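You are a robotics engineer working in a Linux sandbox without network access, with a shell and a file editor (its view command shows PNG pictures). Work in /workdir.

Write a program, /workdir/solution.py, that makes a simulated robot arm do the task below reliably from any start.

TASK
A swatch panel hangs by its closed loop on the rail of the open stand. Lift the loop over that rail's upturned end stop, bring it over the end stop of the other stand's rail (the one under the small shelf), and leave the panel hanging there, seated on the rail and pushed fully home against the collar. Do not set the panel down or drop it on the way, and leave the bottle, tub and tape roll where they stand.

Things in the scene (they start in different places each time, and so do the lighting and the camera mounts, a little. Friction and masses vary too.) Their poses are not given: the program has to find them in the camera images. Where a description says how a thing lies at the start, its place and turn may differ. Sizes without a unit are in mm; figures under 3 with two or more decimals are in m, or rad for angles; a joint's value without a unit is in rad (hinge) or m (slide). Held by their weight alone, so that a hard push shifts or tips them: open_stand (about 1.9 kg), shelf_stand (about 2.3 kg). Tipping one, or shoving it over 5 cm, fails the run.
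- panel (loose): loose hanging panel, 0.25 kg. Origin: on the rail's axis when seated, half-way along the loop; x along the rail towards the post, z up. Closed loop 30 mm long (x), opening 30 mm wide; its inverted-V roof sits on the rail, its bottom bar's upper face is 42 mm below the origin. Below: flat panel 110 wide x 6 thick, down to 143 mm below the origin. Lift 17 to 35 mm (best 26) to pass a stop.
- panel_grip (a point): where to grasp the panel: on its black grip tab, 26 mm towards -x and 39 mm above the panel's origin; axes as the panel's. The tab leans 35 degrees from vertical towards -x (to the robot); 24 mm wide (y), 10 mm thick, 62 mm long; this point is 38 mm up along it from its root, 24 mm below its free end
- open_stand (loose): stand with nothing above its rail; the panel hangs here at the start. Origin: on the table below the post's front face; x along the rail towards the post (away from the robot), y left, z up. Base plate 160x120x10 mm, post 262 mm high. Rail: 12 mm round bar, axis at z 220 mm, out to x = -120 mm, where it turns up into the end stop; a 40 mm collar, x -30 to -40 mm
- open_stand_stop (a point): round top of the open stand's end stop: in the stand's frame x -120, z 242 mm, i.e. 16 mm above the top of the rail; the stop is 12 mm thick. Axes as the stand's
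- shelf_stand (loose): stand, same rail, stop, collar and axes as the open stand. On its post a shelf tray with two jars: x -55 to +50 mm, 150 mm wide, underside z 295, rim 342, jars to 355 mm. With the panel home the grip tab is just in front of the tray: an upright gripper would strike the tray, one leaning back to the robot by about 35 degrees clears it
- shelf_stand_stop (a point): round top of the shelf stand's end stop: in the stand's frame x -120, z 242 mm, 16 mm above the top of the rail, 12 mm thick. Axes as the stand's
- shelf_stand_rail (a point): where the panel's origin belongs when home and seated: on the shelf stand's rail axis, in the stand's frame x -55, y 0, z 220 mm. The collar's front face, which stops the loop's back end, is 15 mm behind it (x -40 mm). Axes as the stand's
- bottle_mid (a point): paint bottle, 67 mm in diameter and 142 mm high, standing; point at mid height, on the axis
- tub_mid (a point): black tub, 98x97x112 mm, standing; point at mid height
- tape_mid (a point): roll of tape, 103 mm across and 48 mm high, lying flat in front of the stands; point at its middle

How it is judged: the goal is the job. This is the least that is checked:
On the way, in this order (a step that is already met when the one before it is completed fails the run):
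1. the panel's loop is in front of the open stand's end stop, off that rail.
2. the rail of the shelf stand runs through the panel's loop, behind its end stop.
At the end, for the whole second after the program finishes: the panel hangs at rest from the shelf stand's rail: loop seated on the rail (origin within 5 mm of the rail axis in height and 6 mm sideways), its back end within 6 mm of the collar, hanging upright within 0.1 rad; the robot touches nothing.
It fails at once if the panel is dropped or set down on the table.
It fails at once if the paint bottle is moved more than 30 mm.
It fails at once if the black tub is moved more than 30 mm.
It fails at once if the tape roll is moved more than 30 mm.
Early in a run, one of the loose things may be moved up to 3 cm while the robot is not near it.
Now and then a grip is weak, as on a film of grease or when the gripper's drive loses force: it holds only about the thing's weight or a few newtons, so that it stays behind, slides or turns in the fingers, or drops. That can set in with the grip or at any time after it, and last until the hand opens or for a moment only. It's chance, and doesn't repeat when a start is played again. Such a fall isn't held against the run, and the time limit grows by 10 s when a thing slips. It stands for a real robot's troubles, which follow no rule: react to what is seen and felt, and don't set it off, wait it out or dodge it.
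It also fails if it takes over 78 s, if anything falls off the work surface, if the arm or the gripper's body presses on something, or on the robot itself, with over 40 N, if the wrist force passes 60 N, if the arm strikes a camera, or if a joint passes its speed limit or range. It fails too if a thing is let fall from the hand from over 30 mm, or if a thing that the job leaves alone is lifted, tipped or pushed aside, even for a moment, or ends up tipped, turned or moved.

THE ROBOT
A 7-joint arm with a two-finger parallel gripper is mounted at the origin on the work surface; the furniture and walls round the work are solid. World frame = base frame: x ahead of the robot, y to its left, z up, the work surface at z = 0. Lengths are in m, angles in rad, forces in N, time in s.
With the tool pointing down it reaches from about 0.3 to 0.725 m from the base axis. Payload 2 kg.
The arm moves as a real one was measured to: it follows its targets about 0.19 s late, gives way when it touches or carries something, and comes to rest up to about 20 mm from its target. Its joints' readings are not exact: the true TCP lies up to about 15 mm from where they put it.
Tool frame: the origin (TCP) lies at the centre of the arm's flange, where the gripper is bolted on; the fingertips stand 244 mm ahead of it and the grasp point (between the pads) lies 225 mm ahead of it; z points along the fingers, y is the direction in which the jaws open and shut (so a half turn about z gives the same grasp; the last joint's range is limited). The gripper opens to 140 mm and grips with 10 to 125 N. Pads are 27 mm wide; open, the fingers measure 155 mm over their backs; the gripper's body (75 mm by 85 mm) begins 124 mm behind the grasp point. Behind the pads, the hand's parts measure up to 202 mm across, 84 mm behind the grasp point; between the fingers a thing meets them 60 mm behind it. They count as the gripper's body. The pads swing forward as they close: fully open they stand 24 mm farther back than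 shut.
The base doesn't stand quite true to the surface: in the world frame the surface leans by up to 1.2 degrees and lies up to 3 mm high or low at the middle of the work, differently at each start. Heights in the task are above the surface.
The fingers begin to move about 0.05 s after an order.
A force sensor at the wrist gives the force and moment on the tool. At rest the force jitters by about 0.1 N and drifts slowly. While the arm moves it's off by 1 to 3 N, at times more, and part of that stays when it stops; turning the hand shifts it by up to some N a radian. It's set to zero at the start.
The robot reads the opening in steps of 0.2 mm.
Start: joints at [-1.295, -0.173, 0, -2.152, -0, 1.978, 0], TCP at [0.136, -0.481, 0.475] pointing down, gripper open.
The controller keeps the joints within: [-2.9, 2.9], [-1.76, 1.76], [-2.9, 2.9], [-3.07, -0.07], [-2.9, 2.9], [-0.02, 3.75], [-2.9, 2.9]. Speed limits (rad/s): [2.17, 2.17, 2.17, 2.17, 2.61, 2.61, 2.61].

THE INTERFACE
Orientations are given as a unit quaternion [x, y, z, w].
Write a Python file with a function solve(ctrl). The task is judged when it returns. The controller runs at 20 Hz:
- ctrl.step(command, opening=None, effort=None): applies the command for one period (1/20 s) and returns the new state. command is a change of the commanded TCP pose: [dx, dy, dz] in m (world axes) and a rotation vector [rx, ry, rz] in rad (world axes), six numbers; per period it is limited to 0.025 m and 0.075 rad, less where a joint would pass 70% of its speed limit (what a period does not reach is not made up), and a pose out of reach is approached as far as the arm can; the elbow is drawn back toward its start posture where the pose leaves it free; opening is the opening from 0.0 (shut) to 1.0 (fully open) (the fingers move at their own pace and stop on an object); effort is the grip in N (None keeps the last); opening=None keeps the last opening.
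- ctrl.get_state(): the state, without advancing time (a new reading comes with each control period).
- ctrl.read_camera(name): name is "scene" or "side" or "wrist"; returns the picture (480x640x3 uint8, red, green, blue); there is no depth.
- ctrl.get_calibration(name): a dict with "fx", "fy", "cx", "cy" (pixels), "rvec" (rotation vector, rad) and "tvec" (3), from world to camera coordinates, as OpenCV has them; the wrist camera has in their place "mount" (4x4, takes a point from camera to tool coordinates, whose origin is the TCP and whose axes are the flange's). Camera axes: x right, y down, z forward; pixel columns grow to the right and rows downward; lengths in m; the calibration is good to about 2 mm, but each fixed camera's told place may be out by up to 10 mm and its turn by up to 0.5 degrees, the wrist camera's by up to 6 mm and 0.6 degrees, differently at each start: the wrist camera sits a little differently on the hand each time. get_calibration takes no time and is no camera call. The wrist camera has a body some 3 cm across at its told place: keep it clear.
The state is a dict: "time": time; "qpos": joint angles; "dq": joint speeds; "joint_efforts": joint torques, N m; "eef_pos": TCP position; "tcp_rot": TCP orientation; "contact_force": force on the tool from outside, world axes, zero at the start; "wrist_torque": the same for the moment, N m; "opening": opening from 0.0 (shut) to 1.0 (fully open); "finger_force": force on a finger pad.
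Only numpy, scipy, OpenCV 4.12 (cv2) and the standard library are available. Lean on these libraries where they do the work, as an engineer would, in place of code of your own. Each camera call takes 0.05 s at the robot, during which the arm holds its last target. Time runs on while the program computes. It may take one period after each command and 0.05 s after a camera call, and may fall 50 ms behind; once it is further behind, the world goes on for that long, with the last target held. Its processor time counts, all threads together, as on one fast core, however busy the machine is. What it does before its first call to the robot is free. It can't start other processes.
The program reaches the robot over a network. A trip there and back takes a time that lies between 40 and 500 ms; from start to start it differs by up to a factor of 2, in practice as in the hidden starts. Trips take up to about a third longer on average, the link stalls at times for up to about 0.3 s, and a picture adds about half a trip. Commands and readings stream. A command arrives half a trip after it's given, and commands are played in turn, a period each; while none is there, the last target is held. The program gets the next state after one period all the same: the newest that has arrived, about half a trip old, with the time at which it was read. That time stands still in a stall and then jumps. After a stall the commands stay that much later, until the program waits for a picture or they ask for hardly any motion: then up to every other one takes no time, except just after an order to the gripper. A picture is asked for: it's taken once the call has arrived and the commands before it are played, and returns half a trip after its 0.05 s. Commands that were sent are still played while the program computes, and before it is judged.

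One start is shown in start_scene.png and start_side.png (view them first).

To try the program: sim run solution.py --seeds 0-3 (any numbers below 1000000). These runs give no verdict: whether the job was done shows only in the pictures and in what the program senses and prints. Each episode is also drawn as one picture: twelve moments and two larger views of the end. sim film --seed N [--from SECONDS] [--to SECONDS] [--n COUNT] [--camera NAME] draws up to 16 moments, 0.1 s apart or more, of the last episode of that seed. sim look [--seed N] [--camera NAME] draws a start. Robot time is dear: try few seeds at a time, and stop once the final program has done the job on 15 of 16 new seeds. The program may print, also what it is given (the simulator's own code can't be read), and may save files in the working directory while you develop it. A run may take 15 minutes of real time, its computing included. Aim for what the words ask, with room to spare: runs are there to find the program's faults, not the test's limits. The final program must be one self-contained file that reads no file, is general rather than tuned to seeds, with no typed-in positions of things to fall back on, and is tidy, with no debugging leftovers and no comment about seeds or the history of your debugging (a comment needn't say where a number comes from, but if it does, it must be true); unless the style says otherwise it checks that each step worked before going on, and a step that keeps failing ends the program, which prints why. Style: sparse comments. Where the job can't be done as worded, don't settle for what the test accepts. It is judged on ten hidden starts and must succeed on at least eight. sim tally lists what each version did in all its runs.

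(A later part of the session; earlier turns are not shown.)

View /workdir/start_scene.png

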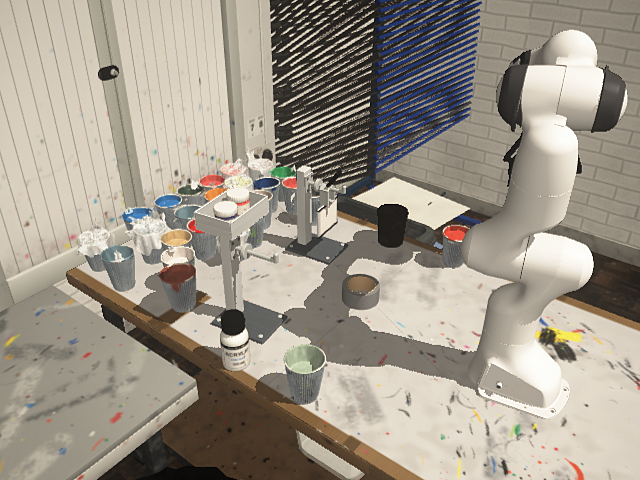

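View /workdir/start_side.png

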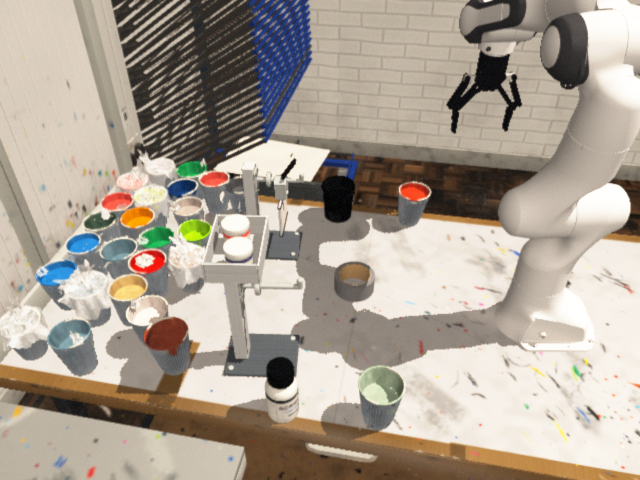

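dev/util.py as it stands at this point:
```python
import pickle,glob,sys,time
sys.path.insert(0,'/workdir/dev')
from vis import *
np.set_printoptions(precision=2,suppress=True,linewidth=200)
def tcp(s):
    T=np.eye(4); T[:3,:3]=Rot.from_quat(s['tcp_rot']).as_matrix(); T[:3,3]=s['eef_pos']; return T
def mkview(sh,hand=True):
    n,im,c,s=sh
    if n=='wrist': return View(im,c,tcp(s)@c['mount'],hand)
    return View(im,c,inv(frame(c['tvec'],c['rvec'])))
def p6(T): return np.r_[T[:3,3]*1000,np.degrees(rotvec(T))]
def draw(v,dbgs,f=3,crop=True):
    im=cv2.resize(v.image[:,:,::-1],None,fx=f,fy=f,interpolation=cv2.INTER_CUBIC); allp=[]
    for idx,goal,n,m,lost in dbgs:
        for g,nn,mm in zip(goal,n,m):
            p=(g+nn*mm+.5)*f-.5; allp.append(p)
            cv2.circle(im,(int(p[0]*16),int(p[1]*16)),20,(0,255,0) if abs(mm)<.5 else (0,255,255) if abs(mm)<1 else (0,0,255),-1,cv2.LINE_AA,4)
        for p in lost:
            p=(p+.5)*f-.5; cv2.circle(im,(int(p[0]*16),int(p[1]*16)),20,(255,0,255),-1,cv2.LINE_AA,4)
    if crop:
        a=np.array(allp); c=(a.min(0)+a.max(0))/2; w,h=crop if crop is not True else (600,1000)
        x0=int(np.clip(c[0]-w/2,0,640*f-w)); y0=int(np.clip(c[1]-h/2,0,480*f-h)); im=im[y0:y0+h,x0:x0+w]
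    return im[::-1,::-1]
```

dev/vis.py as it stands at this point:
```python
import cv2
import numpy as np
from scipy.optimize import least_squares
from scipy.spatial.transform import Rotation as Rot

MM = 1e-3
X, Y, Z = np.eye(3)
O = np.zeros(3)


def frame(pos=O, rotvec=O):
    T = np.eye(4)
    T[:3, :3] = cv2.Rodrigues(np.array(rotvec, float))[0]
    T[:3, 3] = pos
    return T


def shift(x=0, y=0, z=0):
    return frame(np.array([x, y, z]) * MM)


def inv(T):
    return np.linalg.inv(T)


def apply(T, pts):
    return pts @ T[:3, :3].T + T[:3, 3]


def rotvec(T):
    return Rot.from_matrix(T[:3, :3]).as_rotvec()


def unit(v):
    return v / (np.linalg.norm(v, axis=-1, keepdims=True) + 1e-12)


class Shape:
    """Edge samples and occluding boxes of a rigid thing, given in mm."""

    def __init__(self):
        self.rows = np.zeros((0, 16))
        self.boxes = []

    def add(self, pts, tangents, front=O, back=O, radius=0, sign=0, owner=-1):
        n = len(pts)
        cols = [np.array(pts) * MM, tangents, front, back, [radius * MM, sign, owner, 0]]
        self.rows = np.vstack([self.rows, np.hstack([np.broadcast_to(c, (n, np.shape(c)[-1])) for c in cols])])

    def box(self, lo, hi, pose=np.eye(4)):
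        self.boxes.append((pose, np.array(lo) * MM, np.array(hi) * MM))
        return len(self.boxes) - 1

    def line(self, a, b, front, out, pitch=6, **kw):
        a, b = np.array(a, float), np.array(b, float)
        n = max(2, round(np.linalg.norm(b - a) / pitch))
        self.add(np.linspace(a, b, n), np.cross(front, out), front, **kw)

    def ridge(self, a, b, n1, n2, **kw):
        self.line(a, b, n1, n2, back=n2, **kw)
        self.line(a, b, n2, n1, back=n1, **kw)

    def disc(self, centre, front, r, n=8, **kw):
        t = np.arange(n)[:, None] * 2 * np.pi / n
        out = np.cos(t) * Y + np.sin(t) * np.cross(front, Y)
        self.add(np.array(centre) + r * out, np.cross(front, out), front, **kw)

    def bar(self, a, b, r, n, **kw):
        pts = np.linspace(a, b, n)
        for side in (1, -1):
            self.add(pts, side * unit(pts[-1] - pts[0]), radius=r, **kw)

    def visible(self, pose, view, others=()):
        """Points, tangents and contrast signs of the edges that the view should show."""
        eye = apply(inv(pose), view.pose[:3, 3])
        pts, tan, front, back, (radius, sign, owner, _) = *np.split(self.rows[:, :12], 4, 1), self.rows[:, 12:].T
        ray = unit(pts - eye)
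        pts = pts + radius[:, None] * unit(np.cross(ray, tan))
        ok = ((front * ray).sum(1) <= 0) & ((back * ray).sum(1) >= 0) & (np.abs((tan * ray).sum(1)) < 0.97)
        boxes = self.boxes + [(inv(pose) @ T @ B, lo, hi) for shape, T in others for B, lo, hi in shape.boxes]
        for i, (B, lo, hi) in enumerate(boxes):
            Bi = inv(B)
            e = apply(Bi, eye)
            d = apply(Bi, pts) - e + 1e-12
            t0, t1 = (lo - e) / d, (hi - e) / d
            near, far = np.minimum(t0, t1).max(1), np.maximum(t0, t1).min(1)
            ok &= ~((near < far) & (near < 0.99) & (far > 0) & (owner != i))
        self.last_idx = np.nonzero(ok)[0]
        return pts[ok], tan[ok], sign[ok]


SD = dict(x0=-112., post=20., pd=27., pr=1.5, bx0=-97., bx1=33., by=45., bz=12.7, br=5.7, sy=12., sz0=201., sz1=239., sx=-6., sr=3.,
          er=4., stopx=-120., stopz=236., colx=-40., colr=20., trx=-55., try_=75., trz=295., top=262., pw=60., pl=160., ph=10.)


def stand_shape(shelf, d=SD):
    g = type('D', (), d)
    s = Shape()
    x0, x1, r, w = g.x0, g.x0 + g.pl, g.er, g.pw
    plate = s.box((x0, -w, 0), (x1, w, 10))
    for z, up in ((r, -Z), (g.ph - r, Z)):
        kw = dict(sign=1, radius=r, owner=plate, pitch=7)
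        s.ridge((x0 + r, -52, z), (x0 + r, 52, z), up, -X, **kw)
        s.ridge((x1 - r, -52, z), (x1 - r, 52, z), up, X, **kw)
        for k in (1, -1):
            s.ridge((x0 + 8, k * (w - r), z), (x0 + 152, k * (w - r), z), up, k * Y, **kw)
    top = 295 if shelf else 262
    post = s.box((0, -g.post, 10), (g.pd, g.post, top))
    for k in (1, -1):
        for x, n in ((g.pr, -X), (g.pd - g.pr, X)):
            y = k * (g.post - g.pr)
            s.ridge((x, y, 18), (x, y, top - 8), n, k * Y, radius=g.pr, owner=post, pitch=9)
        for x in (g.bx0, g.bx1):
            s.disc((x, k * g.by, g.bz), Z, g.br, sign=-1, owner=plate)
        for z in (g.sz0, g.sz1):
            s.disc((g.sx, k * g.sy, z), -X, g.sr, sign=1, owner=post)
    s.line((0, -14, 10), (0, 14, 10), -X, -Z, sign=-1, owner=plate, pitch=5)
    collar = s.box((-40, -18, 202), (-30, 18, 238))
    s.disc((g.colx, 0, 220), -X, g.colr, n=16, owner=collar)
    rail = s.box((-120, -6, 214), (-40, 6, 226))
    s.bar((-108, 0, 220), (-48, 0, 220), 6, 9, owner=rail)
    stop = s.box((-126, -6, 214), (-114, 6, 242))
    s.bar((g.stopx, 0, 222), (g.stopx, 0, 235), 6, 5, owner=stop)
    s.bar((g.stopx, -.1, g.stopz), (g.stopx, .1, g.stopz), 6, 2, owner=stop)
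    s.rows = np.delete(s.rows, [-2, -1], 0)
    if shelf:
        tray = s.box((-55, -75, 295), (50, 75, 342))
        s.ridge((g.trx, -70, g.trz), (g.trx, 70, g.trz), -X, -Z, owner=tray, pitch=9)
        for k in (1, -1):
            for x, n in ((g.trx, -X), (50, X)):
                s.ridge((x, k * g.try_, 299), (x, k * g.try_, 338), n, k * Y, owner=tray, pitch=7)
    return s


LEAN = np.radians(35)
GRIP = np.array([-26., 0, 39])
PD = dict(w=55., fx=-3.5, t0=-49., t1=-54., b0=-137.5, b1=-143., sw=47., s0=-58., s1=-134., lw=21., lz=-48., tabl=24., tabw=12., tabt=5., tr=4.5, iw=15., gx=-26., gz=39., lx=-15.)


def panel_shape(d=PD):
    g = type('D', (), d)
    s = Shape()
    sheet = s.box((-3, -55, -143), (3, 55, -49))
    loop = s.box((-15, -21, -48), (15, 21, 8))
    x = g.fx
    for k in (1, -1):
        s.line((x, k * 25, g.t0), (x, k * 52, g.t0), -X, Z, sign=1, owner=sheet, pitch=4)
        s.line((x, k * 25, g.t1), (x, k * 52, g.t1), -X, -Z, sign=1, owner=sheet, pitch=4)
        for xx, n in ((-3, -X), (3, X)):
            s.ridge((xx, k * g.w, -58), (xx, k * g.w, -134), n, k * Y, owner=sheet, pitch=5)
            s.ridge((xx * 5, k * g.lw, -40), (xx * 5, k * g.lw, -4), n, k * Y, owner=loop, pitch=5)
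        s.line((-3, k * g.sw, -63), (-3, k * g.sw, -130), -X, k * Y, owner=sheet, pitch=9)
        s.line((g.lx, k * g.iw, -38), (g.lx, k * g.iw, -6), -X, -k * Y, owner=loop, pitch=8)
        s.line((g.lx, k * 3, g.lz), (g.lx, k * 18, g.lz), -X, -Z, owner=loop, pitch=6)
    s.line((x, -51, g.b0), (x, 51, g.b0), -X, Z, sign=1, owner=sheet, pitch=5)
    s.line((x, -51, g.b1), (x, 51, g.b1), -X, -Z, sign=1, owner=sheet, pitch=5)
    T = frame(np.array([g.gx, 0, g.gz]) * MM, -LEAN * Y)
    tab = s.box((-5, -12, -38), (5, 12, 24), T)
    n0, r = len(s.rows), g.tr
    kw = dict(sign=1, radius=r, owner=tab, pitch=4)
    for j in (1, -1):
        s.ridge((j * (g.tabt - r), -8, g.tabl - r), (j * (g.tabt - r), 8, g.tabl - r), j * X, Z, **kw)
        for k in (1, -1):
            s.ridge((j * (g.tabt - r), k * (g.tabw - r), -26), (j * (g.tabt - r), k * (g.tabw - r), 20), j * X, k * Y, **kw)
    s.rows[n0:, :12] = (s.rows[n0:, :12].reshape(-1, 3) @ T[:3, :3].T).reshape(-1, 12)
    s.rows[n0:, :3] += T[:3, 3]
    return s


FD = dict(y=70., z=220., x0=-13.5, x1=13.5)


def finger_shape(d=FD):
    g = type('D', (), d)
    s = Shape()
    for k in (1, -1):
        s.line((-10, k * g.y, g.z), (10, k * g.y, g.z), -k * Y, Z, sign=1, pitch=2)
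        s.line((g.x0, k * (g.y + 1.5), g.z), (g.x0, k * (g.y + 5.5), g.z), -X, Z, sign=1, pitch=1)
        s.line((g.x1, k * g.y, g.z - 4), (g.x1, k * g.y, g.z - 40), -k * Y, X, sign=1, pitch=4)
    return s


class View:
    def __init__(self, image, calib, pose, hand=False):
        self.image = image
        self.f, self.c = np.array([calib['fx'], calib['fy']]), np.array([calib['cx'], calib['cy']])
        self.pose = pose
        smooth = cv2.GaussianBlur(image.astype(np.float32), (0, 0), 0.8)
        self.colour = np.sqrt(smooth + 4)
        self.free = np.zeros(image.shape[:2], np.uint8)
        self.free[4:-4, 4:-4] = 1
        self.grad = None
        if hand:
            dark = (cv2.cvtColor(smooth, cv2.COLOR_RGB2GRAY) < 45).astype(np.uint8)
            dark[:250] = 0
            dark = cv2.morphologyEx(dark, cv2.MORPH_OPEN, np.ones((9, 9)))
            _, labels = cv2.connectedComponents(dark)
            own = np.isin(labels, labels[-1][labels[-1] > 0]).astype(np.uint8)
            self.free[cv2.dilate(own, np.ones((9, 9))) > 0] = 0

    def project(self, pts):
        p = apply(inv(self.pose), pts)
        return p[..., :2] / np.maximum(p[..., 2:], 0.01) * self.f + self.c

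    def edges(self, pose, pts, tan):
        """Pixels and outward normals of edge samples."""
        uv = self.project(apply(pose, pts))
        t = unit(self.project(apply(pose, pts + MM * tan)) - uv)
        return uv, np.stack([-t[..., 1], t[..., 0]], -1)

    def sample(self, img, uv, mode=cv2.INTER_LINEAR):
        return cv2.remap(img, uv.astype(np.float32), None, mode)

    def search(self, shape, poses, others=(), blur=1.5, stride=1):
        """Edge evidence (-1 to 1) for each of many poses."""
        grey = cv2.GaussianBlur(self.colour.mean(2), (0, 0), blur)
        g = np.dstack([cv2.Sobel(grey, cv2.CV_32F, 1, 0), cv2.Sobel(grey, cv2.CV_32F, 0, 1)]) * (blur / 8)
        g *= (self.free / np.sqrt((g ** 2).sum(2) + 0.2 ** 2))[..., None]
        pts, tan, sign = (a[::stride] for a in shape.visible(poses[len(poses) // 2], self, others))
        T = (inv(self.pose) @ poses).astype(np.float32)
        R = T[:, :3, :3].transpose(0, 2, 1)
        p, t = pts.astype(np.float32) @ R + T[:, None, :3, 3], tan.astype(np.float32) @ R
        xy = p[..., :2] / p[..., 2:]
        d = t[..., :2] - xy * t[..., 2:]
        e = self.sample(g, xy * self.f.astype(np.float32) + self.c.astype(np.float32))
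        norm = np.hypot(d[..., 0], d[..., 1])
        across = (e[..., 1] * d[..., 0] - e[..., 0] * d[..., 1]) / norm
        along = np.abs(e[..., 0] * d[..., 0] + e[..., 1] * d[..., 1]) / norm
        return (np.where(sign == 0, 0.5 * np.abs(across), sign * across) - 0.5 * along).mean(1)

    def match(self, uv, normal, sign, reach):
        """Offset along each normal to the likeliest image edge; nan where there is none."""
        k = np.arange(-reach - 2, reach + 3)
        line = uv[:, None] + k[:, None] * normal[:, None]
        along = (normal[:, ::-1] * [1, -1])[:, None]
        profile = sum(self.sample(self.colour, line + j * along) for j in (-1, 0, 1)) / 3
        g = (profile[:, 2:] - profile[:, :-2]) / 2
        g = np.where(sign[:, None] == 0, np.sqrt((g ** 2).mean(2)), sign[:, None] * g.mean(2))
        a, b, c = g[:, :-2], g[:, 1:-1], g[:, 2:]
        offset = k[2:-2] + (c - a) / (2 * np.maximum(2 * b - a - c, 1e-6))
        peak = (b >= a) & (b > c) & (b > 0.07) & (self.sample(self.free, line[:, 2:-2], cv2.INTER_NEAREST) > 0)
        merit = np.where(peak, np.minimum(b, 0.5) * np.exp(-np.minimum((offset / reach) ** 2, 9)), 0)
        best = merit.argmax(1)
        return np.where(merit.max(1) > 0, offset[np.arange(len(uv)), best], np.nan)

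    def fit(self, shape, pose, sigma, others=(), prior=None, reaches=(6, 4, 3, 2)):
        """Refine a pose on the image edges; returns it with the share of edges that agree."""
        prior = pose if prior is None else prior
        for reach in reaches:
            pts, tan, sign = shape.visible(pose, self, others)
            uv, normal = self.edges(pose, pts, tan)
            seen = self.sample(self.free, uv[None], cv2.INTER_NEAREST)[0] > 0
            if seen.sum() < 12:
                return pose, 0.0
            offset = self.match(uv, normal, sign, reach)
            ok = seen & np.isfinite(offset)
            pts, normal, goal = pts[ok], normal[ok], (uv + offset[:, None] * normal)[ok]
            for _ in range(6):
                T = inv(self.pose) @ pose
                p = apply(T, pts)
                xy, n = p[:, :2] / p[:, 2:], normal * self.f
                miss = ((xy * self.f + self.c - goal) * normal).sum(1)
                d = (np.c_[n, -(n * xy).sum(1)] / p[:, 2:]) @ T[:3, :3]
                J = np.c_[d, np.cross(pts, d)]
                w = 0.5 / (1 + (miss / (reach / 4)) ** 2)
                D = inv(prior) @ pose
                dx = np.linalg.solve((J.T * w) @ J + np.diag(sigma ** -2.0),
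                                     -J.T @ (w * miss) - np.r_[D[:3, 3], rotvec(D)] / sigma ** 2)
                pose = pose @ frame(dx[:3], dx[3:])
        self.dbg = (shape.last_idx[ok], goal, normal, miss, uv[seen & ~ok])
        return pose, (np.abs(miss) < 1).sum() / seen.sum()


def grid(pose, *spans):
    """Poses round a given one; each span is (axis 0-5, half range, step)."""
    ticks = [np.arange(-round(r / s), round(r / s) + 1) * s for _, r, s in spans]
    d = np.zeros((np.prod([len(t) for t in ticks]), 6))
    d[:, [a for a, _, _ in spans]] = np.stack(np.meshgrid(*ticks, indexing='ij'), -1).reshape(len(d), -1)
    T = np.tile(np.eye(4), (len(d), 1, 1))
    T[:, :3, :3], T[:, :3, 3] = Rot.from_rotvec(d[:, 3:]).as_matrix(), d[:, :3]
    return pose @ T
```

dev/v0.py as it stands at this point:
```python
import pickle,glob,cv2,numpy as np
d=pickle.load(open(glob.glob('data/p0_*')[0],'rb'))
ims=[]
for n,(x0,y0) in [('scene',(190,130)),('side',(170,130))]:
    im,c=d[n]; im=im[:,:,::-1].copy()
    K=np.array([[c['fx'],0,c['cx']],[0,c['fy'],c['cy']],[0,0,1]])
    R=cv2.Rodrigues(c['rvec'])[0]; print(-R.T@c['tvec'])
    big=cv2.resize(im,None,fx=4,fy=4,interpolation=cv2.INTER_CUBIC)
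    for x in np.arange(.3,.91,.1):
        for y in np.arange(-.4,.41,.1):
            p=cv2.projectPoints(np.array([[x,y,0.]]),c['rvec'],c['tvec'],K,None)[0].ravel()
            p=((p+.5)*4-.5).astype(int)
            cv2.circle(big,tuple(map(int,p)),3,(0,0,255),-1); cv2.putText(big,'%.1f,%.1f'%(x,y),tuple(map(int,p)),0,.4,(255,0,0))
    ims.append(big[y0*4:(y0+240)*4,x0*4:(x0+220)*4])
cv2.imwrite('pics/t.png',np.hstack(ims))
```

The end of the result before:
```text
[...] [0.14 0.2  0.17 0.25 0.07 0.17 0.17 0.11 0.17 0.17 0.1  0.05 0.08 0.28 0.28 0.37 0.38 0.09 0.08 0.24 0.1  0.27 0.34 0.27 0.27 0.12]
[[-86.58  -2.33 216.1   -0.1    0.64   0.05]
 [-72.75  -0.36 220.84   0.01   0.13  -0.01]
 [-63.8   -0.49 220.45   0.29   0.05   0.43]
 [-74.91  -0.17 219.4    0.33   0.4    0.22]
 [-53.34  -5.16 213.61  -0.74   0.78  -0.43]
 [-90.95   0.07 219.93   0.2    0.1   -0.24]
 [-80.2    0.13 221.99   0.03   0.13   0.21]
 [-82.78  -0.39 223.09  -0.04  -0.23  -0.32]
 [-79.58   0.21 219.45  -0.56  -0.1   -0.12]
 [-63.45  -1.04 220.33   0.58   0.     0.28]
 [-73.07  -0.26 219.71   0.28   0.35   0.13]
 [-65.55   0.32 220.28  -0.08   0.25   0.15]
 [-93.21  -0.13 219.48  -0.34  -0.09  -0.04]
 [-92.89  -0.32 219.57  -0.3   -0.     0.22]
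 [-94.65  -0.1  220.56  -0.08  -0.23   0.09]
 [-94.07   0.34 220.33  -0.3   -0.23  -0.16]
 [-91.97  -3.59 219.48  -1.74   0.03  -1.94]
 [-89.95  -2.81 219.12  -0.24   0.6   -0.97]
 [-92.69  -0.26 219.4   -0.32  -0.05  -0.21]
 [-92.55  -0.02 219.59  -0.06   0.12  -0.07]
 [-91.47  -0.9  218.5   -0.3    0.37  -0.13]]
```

```bash
cd /workdir; python3 - <<'E'
s=open('dev/vis.py').read()
s=s.replace("PD = dict(w=55., fx=-3.5, t0=-49., t1=-54., b0=-137.5, b1=-143., sw=47., s0=-58., s1=-134., lw=21., lz=-48., tabl=24., tabw=12., tabt=5., tr=4.5, iw=15., gx=-26., gz=39., lx=-15.)",
"PD = dict(w=54.3, fx=-4.3, t0=-48.2, t1=-53.4, b0=-138., b1=-143.8, sw=46.4, s0=-58., s1=-134., lw=20.6, lz=-47.7, tabl=24., tabw=11.7, tabt=5., tr=4.3, iw=15.4, gx=-25.3, gz=39.7, lx=-15.)")
s=s.replace("x0=-112.","x0=-111.7").replace("bx0=-97.","bx0=-96.5").replace("pw=60.","pw=59.8")
open('dev/vis.py','w').write(s)
E
cat > dev/t3.py <<'E'
from util import *
F=finger_shape(); ims=[]; out=[]
for f in sorted(glob.glob('data/ov_*')):
    sh=pickle.load(open(f,'rb'))[0][-1]
    v=mkview(sh,False); T0=tcp(sh[3])
    g=grid(T0,(0,.012,.0015),(1,.012,.0015),(2,.012,.002)); sc=v.search(F,g)
    T,q=v.fit(F,g[sc.argmax()],np.array([.01,.01,.01,1e-4,1e-4,.01]),prior=T0)
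    out.append(p6(inv(T0)@T)); print(out[-1],q,sc.max(), sh[2]['mount'][:3,3], sh[2]['fx'])
    im=draw(v,[v.dbg],4,False)[::-1,::-1]; ims.append(np.hstack([im[1060:1540,340:660],im[1060:1540,1560:1880]]))
print(np.mean(out,0),np.std(out,0))
cv2.imwrite('pics/t.png',np.vstack([np.hstack(ims[i:i+3]) for i in (0,3)]))
E
python3 dev/t3.py
cat > dev/ik.py <<'E'
from util import *
DH=[(0,.333,0),(0,0,-90),(0,.316,90),(.0825,0,90),(-.0825,.384,-90),(0,0,90),(.088,0,90)]
def fk(q):
    T=np.eye(4)
    for (a,d,al),t in zip(DH,q): T=T@frame([a,0,0],np.radians(al)*X)@frame([0,0,d],t*Z)
    return T@shift(z=107)
def hand(yaw,lean): return frame(O,yaw*Z)@frame(O,-np.radians(lean)*Y)@frame(O,np.pi*X)
q0=np.array([-1.295,-.173,0,-2.152,0,1.978,0])
def ik(T):
    def r(q):
        D=inv(T)@fk(q); return np.r_[D[:3,3]*100,rotvec(D)*30,(q-q0)*.01]
    return least_squares(r,[0,-.7,0,-2.7,0,2.6,0]).x
if __name__=='__main__':
  print(p6(fk(q0)))
  for sx in (.55,.58,.62,.78):
    for y in (-.2,0,.2):
      for dx,dz in((-155,26),(-155,85),(-55,0)):
        T=frame([sx,y,0])@shift(dx-26,0,259+dz)@hand(0,35)@shift(z=-225); print(sx,y,dx,dz,T[:3,3],ik(T))
E
python3 dev/ik.py
```

View /workdir/pics/t.png

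```text
[-2.1  -1.01 -4.66 -0.   -0.   -0.09] 0.8043478260869565 0.92997798438022 [-0.08 -0.02  0.02] 429.4568339016336
[ 2.39 -2.4  -0.95  0.   -0.    0.43] 0.8260869565217391 0.9143079621400988 [-0.08 -0.02  0.02] 429.4568339016336
[ 1.4  -2.42 -4.02 -0.    0.   -0.49] 0.8260869565217391 0.9469906284838266 [-0.08 -0.02  0.02] 429.4568339016336
[-2.73 -1.19  2.38 -0.    0.   -0.24] 0.8260869565217391 0.8837623611148244 [-0.08 -0.02  0.02] 429.4568339016336
[-6.42 -2.65  0.33  0.   -0.    0.29] 0.8260869565217391 0.9086716041163764 [-0.08 -0.02  0.02] 429.4568339016336
[-1.63 -2.8  -6.56 -0.   -0.   -0.25] 0.8260869565217391 0.9637127961335785 [-0.08 -0.02  0.02] 429.4568339016336
[-1.21  0.14 -3.37 -0.   -0.   -0.08] 0.8478260869565217 0.9345467907089345 [-0.08 -0.02  0.02] 429.4568339016336
[-0.48  0.5  -2.94  0.    0.    0.47] 0.8478260869565217 0.8736648219903304 [-0.08 -0.02  0.02] 429.4568339016336
[-1.84 -3.76 -3.15  0.    0.    0.23] 0.8043478260869565 0.925135840476445 [-0.08 -0.02  0.02] 429.4568339016336
[ 1.4   2.85  0.68 -0.   -0.   -0.25] 0.8260869565217391 0.956484854428867 [-0.08 -0.02  0.02] 429.4568339016336
[ 2.9  -3.66  0.53  0.    0.    0.4 ] 0.8260869565217391 0.9433095195297779 [-0.08 -0.02  0.02] 429.4568339016336
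[-3.91 -0.33 -6.05  0.   -0.    0.01] 0.8043478260869565 0.9140601661651011 [-0.08 -0.02  0.02] 429.4568339016336
[-1.02 -1.39 -2.31 -0.   -0.    0.04] [2.61 1.86 2.75 0.   0.   0.31]
[ 136.15 -481.07  474.68 -143.54  108.55    0.07]
0.55 -0.2 -155 26 [ 0.24 -0.2   0.47] [-0.53 -0.93 -0.18 -2.87  0.33  2.41 -0.87]
0.55 -0.2 -155 85 [ 0.24 -0.2   0.53] [-0.59 -0.95 -0.13 -2.73  0.35  2.24 -0.84]
0.55 -0.2 -55 0 [ 0.34 -0.2   0.44] [-0.45 -0.56 -0.05 -2.72  0.55  2.65 -0.92]
0.55 0 -155 26 [0.24 0.   0.47] [-0.21 -1.34  0.22 -3.05  0.37  2.31 -0.25]
0.55 0 -155 85 [0.24 0.   0.53] [-0.31 -1.32  0.23 -2.89  0.4   2.16 -0.31]
0.55 0 -55 0 [0.34 0.   0.44] [-0.2  -0.79  0.25 -2.9   0.38  2.72 -0.26]
0.55 0.2 -155 26 [0.24 0.2  0.47] [ 0.04 -1.13  0.68 -2.86  0.44  2.38  0.31]
0.55 0.2 -155 85 [0.24 0.2  0.53] [-0.06 -1.18  0.64 -2.72  0.45  2.21  0.23]
0.55 0.2 -55 0 [0.34 0.2  0.44] [-0.17 -0.72  0.74 -2.73  0.35  2.69  0.28]
0.58 -0.2 -155 26 [ 0.27 -0.2   0.47] [-0.49 -0.83 -0.14 -2.82  0.38  2.47 -0.86]
0.58 -0.2 -155 85 [ 0.27 -0.2   0.53] [-0.57 -0.85 -0.09 -2.69  0.39  2.3  -0.83]
0.58 -0.2 -55 0 [ 0.37 -0.2   0.44] [-0.49 -0.46  0.03 -2.64  0.62  2.66 -0.94]
0.58 0 -155 26 [0.27 0.   0.47] [-0.21 -1.17  0.23 -3.    0.38  2.43 -0.26]
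0.58 0 -155 85 [0.27 0.   0.53] [-0.3  -1.18  0.25 -2.85  0.4   2.26 -0.3 ]
0.58 0 -55 0 [0.37 0.   0.44] [-0.23 -0.66  0.28 -2.82  0.4   2.77 -0.28]
0.58 0.2 -155 26 [0.27 0.2  0.47] [-0.03 -1.01  0.68 -2.82  0.43  2.46  0.28]
0.58 0.2 -155 85 [0.27 0.2  0.53] [-0.11 -1.07  0.64 -2.68  0.44  2.29  0.21]
0.58 0.2 -55 0 [0.37 0.2  0.44] [-0.25 -0.62  0.77 -2.66  0.31  2.73  0.28]
0.62 -0.2 -155 26 [ 0.31 -0.2   0.47] [-0.48 -0.69 -0.08 -2.74  0.46  2.54 -0.87]
0.62 -0.2 -155 85 [ 0.31 -0.2   0.53] [-0.55 -0.73 -0.03 -2.62  0.44  2.37 -0.82]
0.62 -0.2 -55 0 [ 0.41 -0.2   0.44] [-0.56 -0.34  0.14 -2.53  0.67  2.68 -0.94]
0.62 0 -155 26 [0.31 0.   0.47] [-0.22 -0.97  0.25 -2.92  0.39  2.55 -0.27]
0.62 0 -155 85 [0.31 0.   0.53] [-0.31 -1.01  0.27 -2.78  0.41  2.37 -0.3 ]
0.62 0 -55 0 [0.41 0.   0.44] [-0.29 -0.51  0.33 -2.71  0.41  2.81 -0.29]
0.62 0.2 -155 26 [0.31 0.2  0.47] [-0.12 -0.87  0.7  -2.75  0.4   2.55  0.26]
0.62 0.2 -155 85 [0.31 0.2  0.53] [-0.18 -0.94  0.66 -2.62  0.41  2.37  0.19]
0.62 0.2 -55 0 [0.41 0.2  0.44] [-0.37 -0.5   0.82 -2.57  0.23  2.77  0.3 ]
0.78 -0.2 -155 26 [ 0.47 -0.2   0.47] [-0.67 -0.22  0.29 -2.34  0.6   2.64 -0.83]
0.78 -0.2 -155 85 [ 0.47 -0.2   0.53] [-0.69 -0.27  0.27 -2.25  0.52  2.5  -0.74]
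0.78 -0.2 -55 0 [ 0.57 -0.2   0.44] [-0.87  0.11  0.57 -2.09  0.33  2.74 -0.59]
0.78 0 -155 26 [0.47 0.   0.47] [-0.44 -0.37  0.45 -2.5   0.37  2.76 -0.27]
0.78 0 -155 85 [0.47 0.   0.53] [-0.48 -0.44  0.46 -2.4   0.37  2.59 -0.26]
0.78 0 -55 0 [0.57 0.   0.44] [-0.65 -0.    0.65 -2.23  0.    2.84 -0.  ]
0.78 0.2 -155 26 [0.47 0.2  0.47] [-0.54 -0.35  0.91 -2.37  0.09  2.73  0.34]
0.78 0.2 -155 85 [0.47 0.2  0.53] [-0.52 -0.41  0.85 -2.27  0.17  2.57  0.26]
0.78 0.2 -55 0 [0.57 0.2  0.44] [-0.34  0.12  0.66 -2.07 -0.58  2.69  0.76]
```

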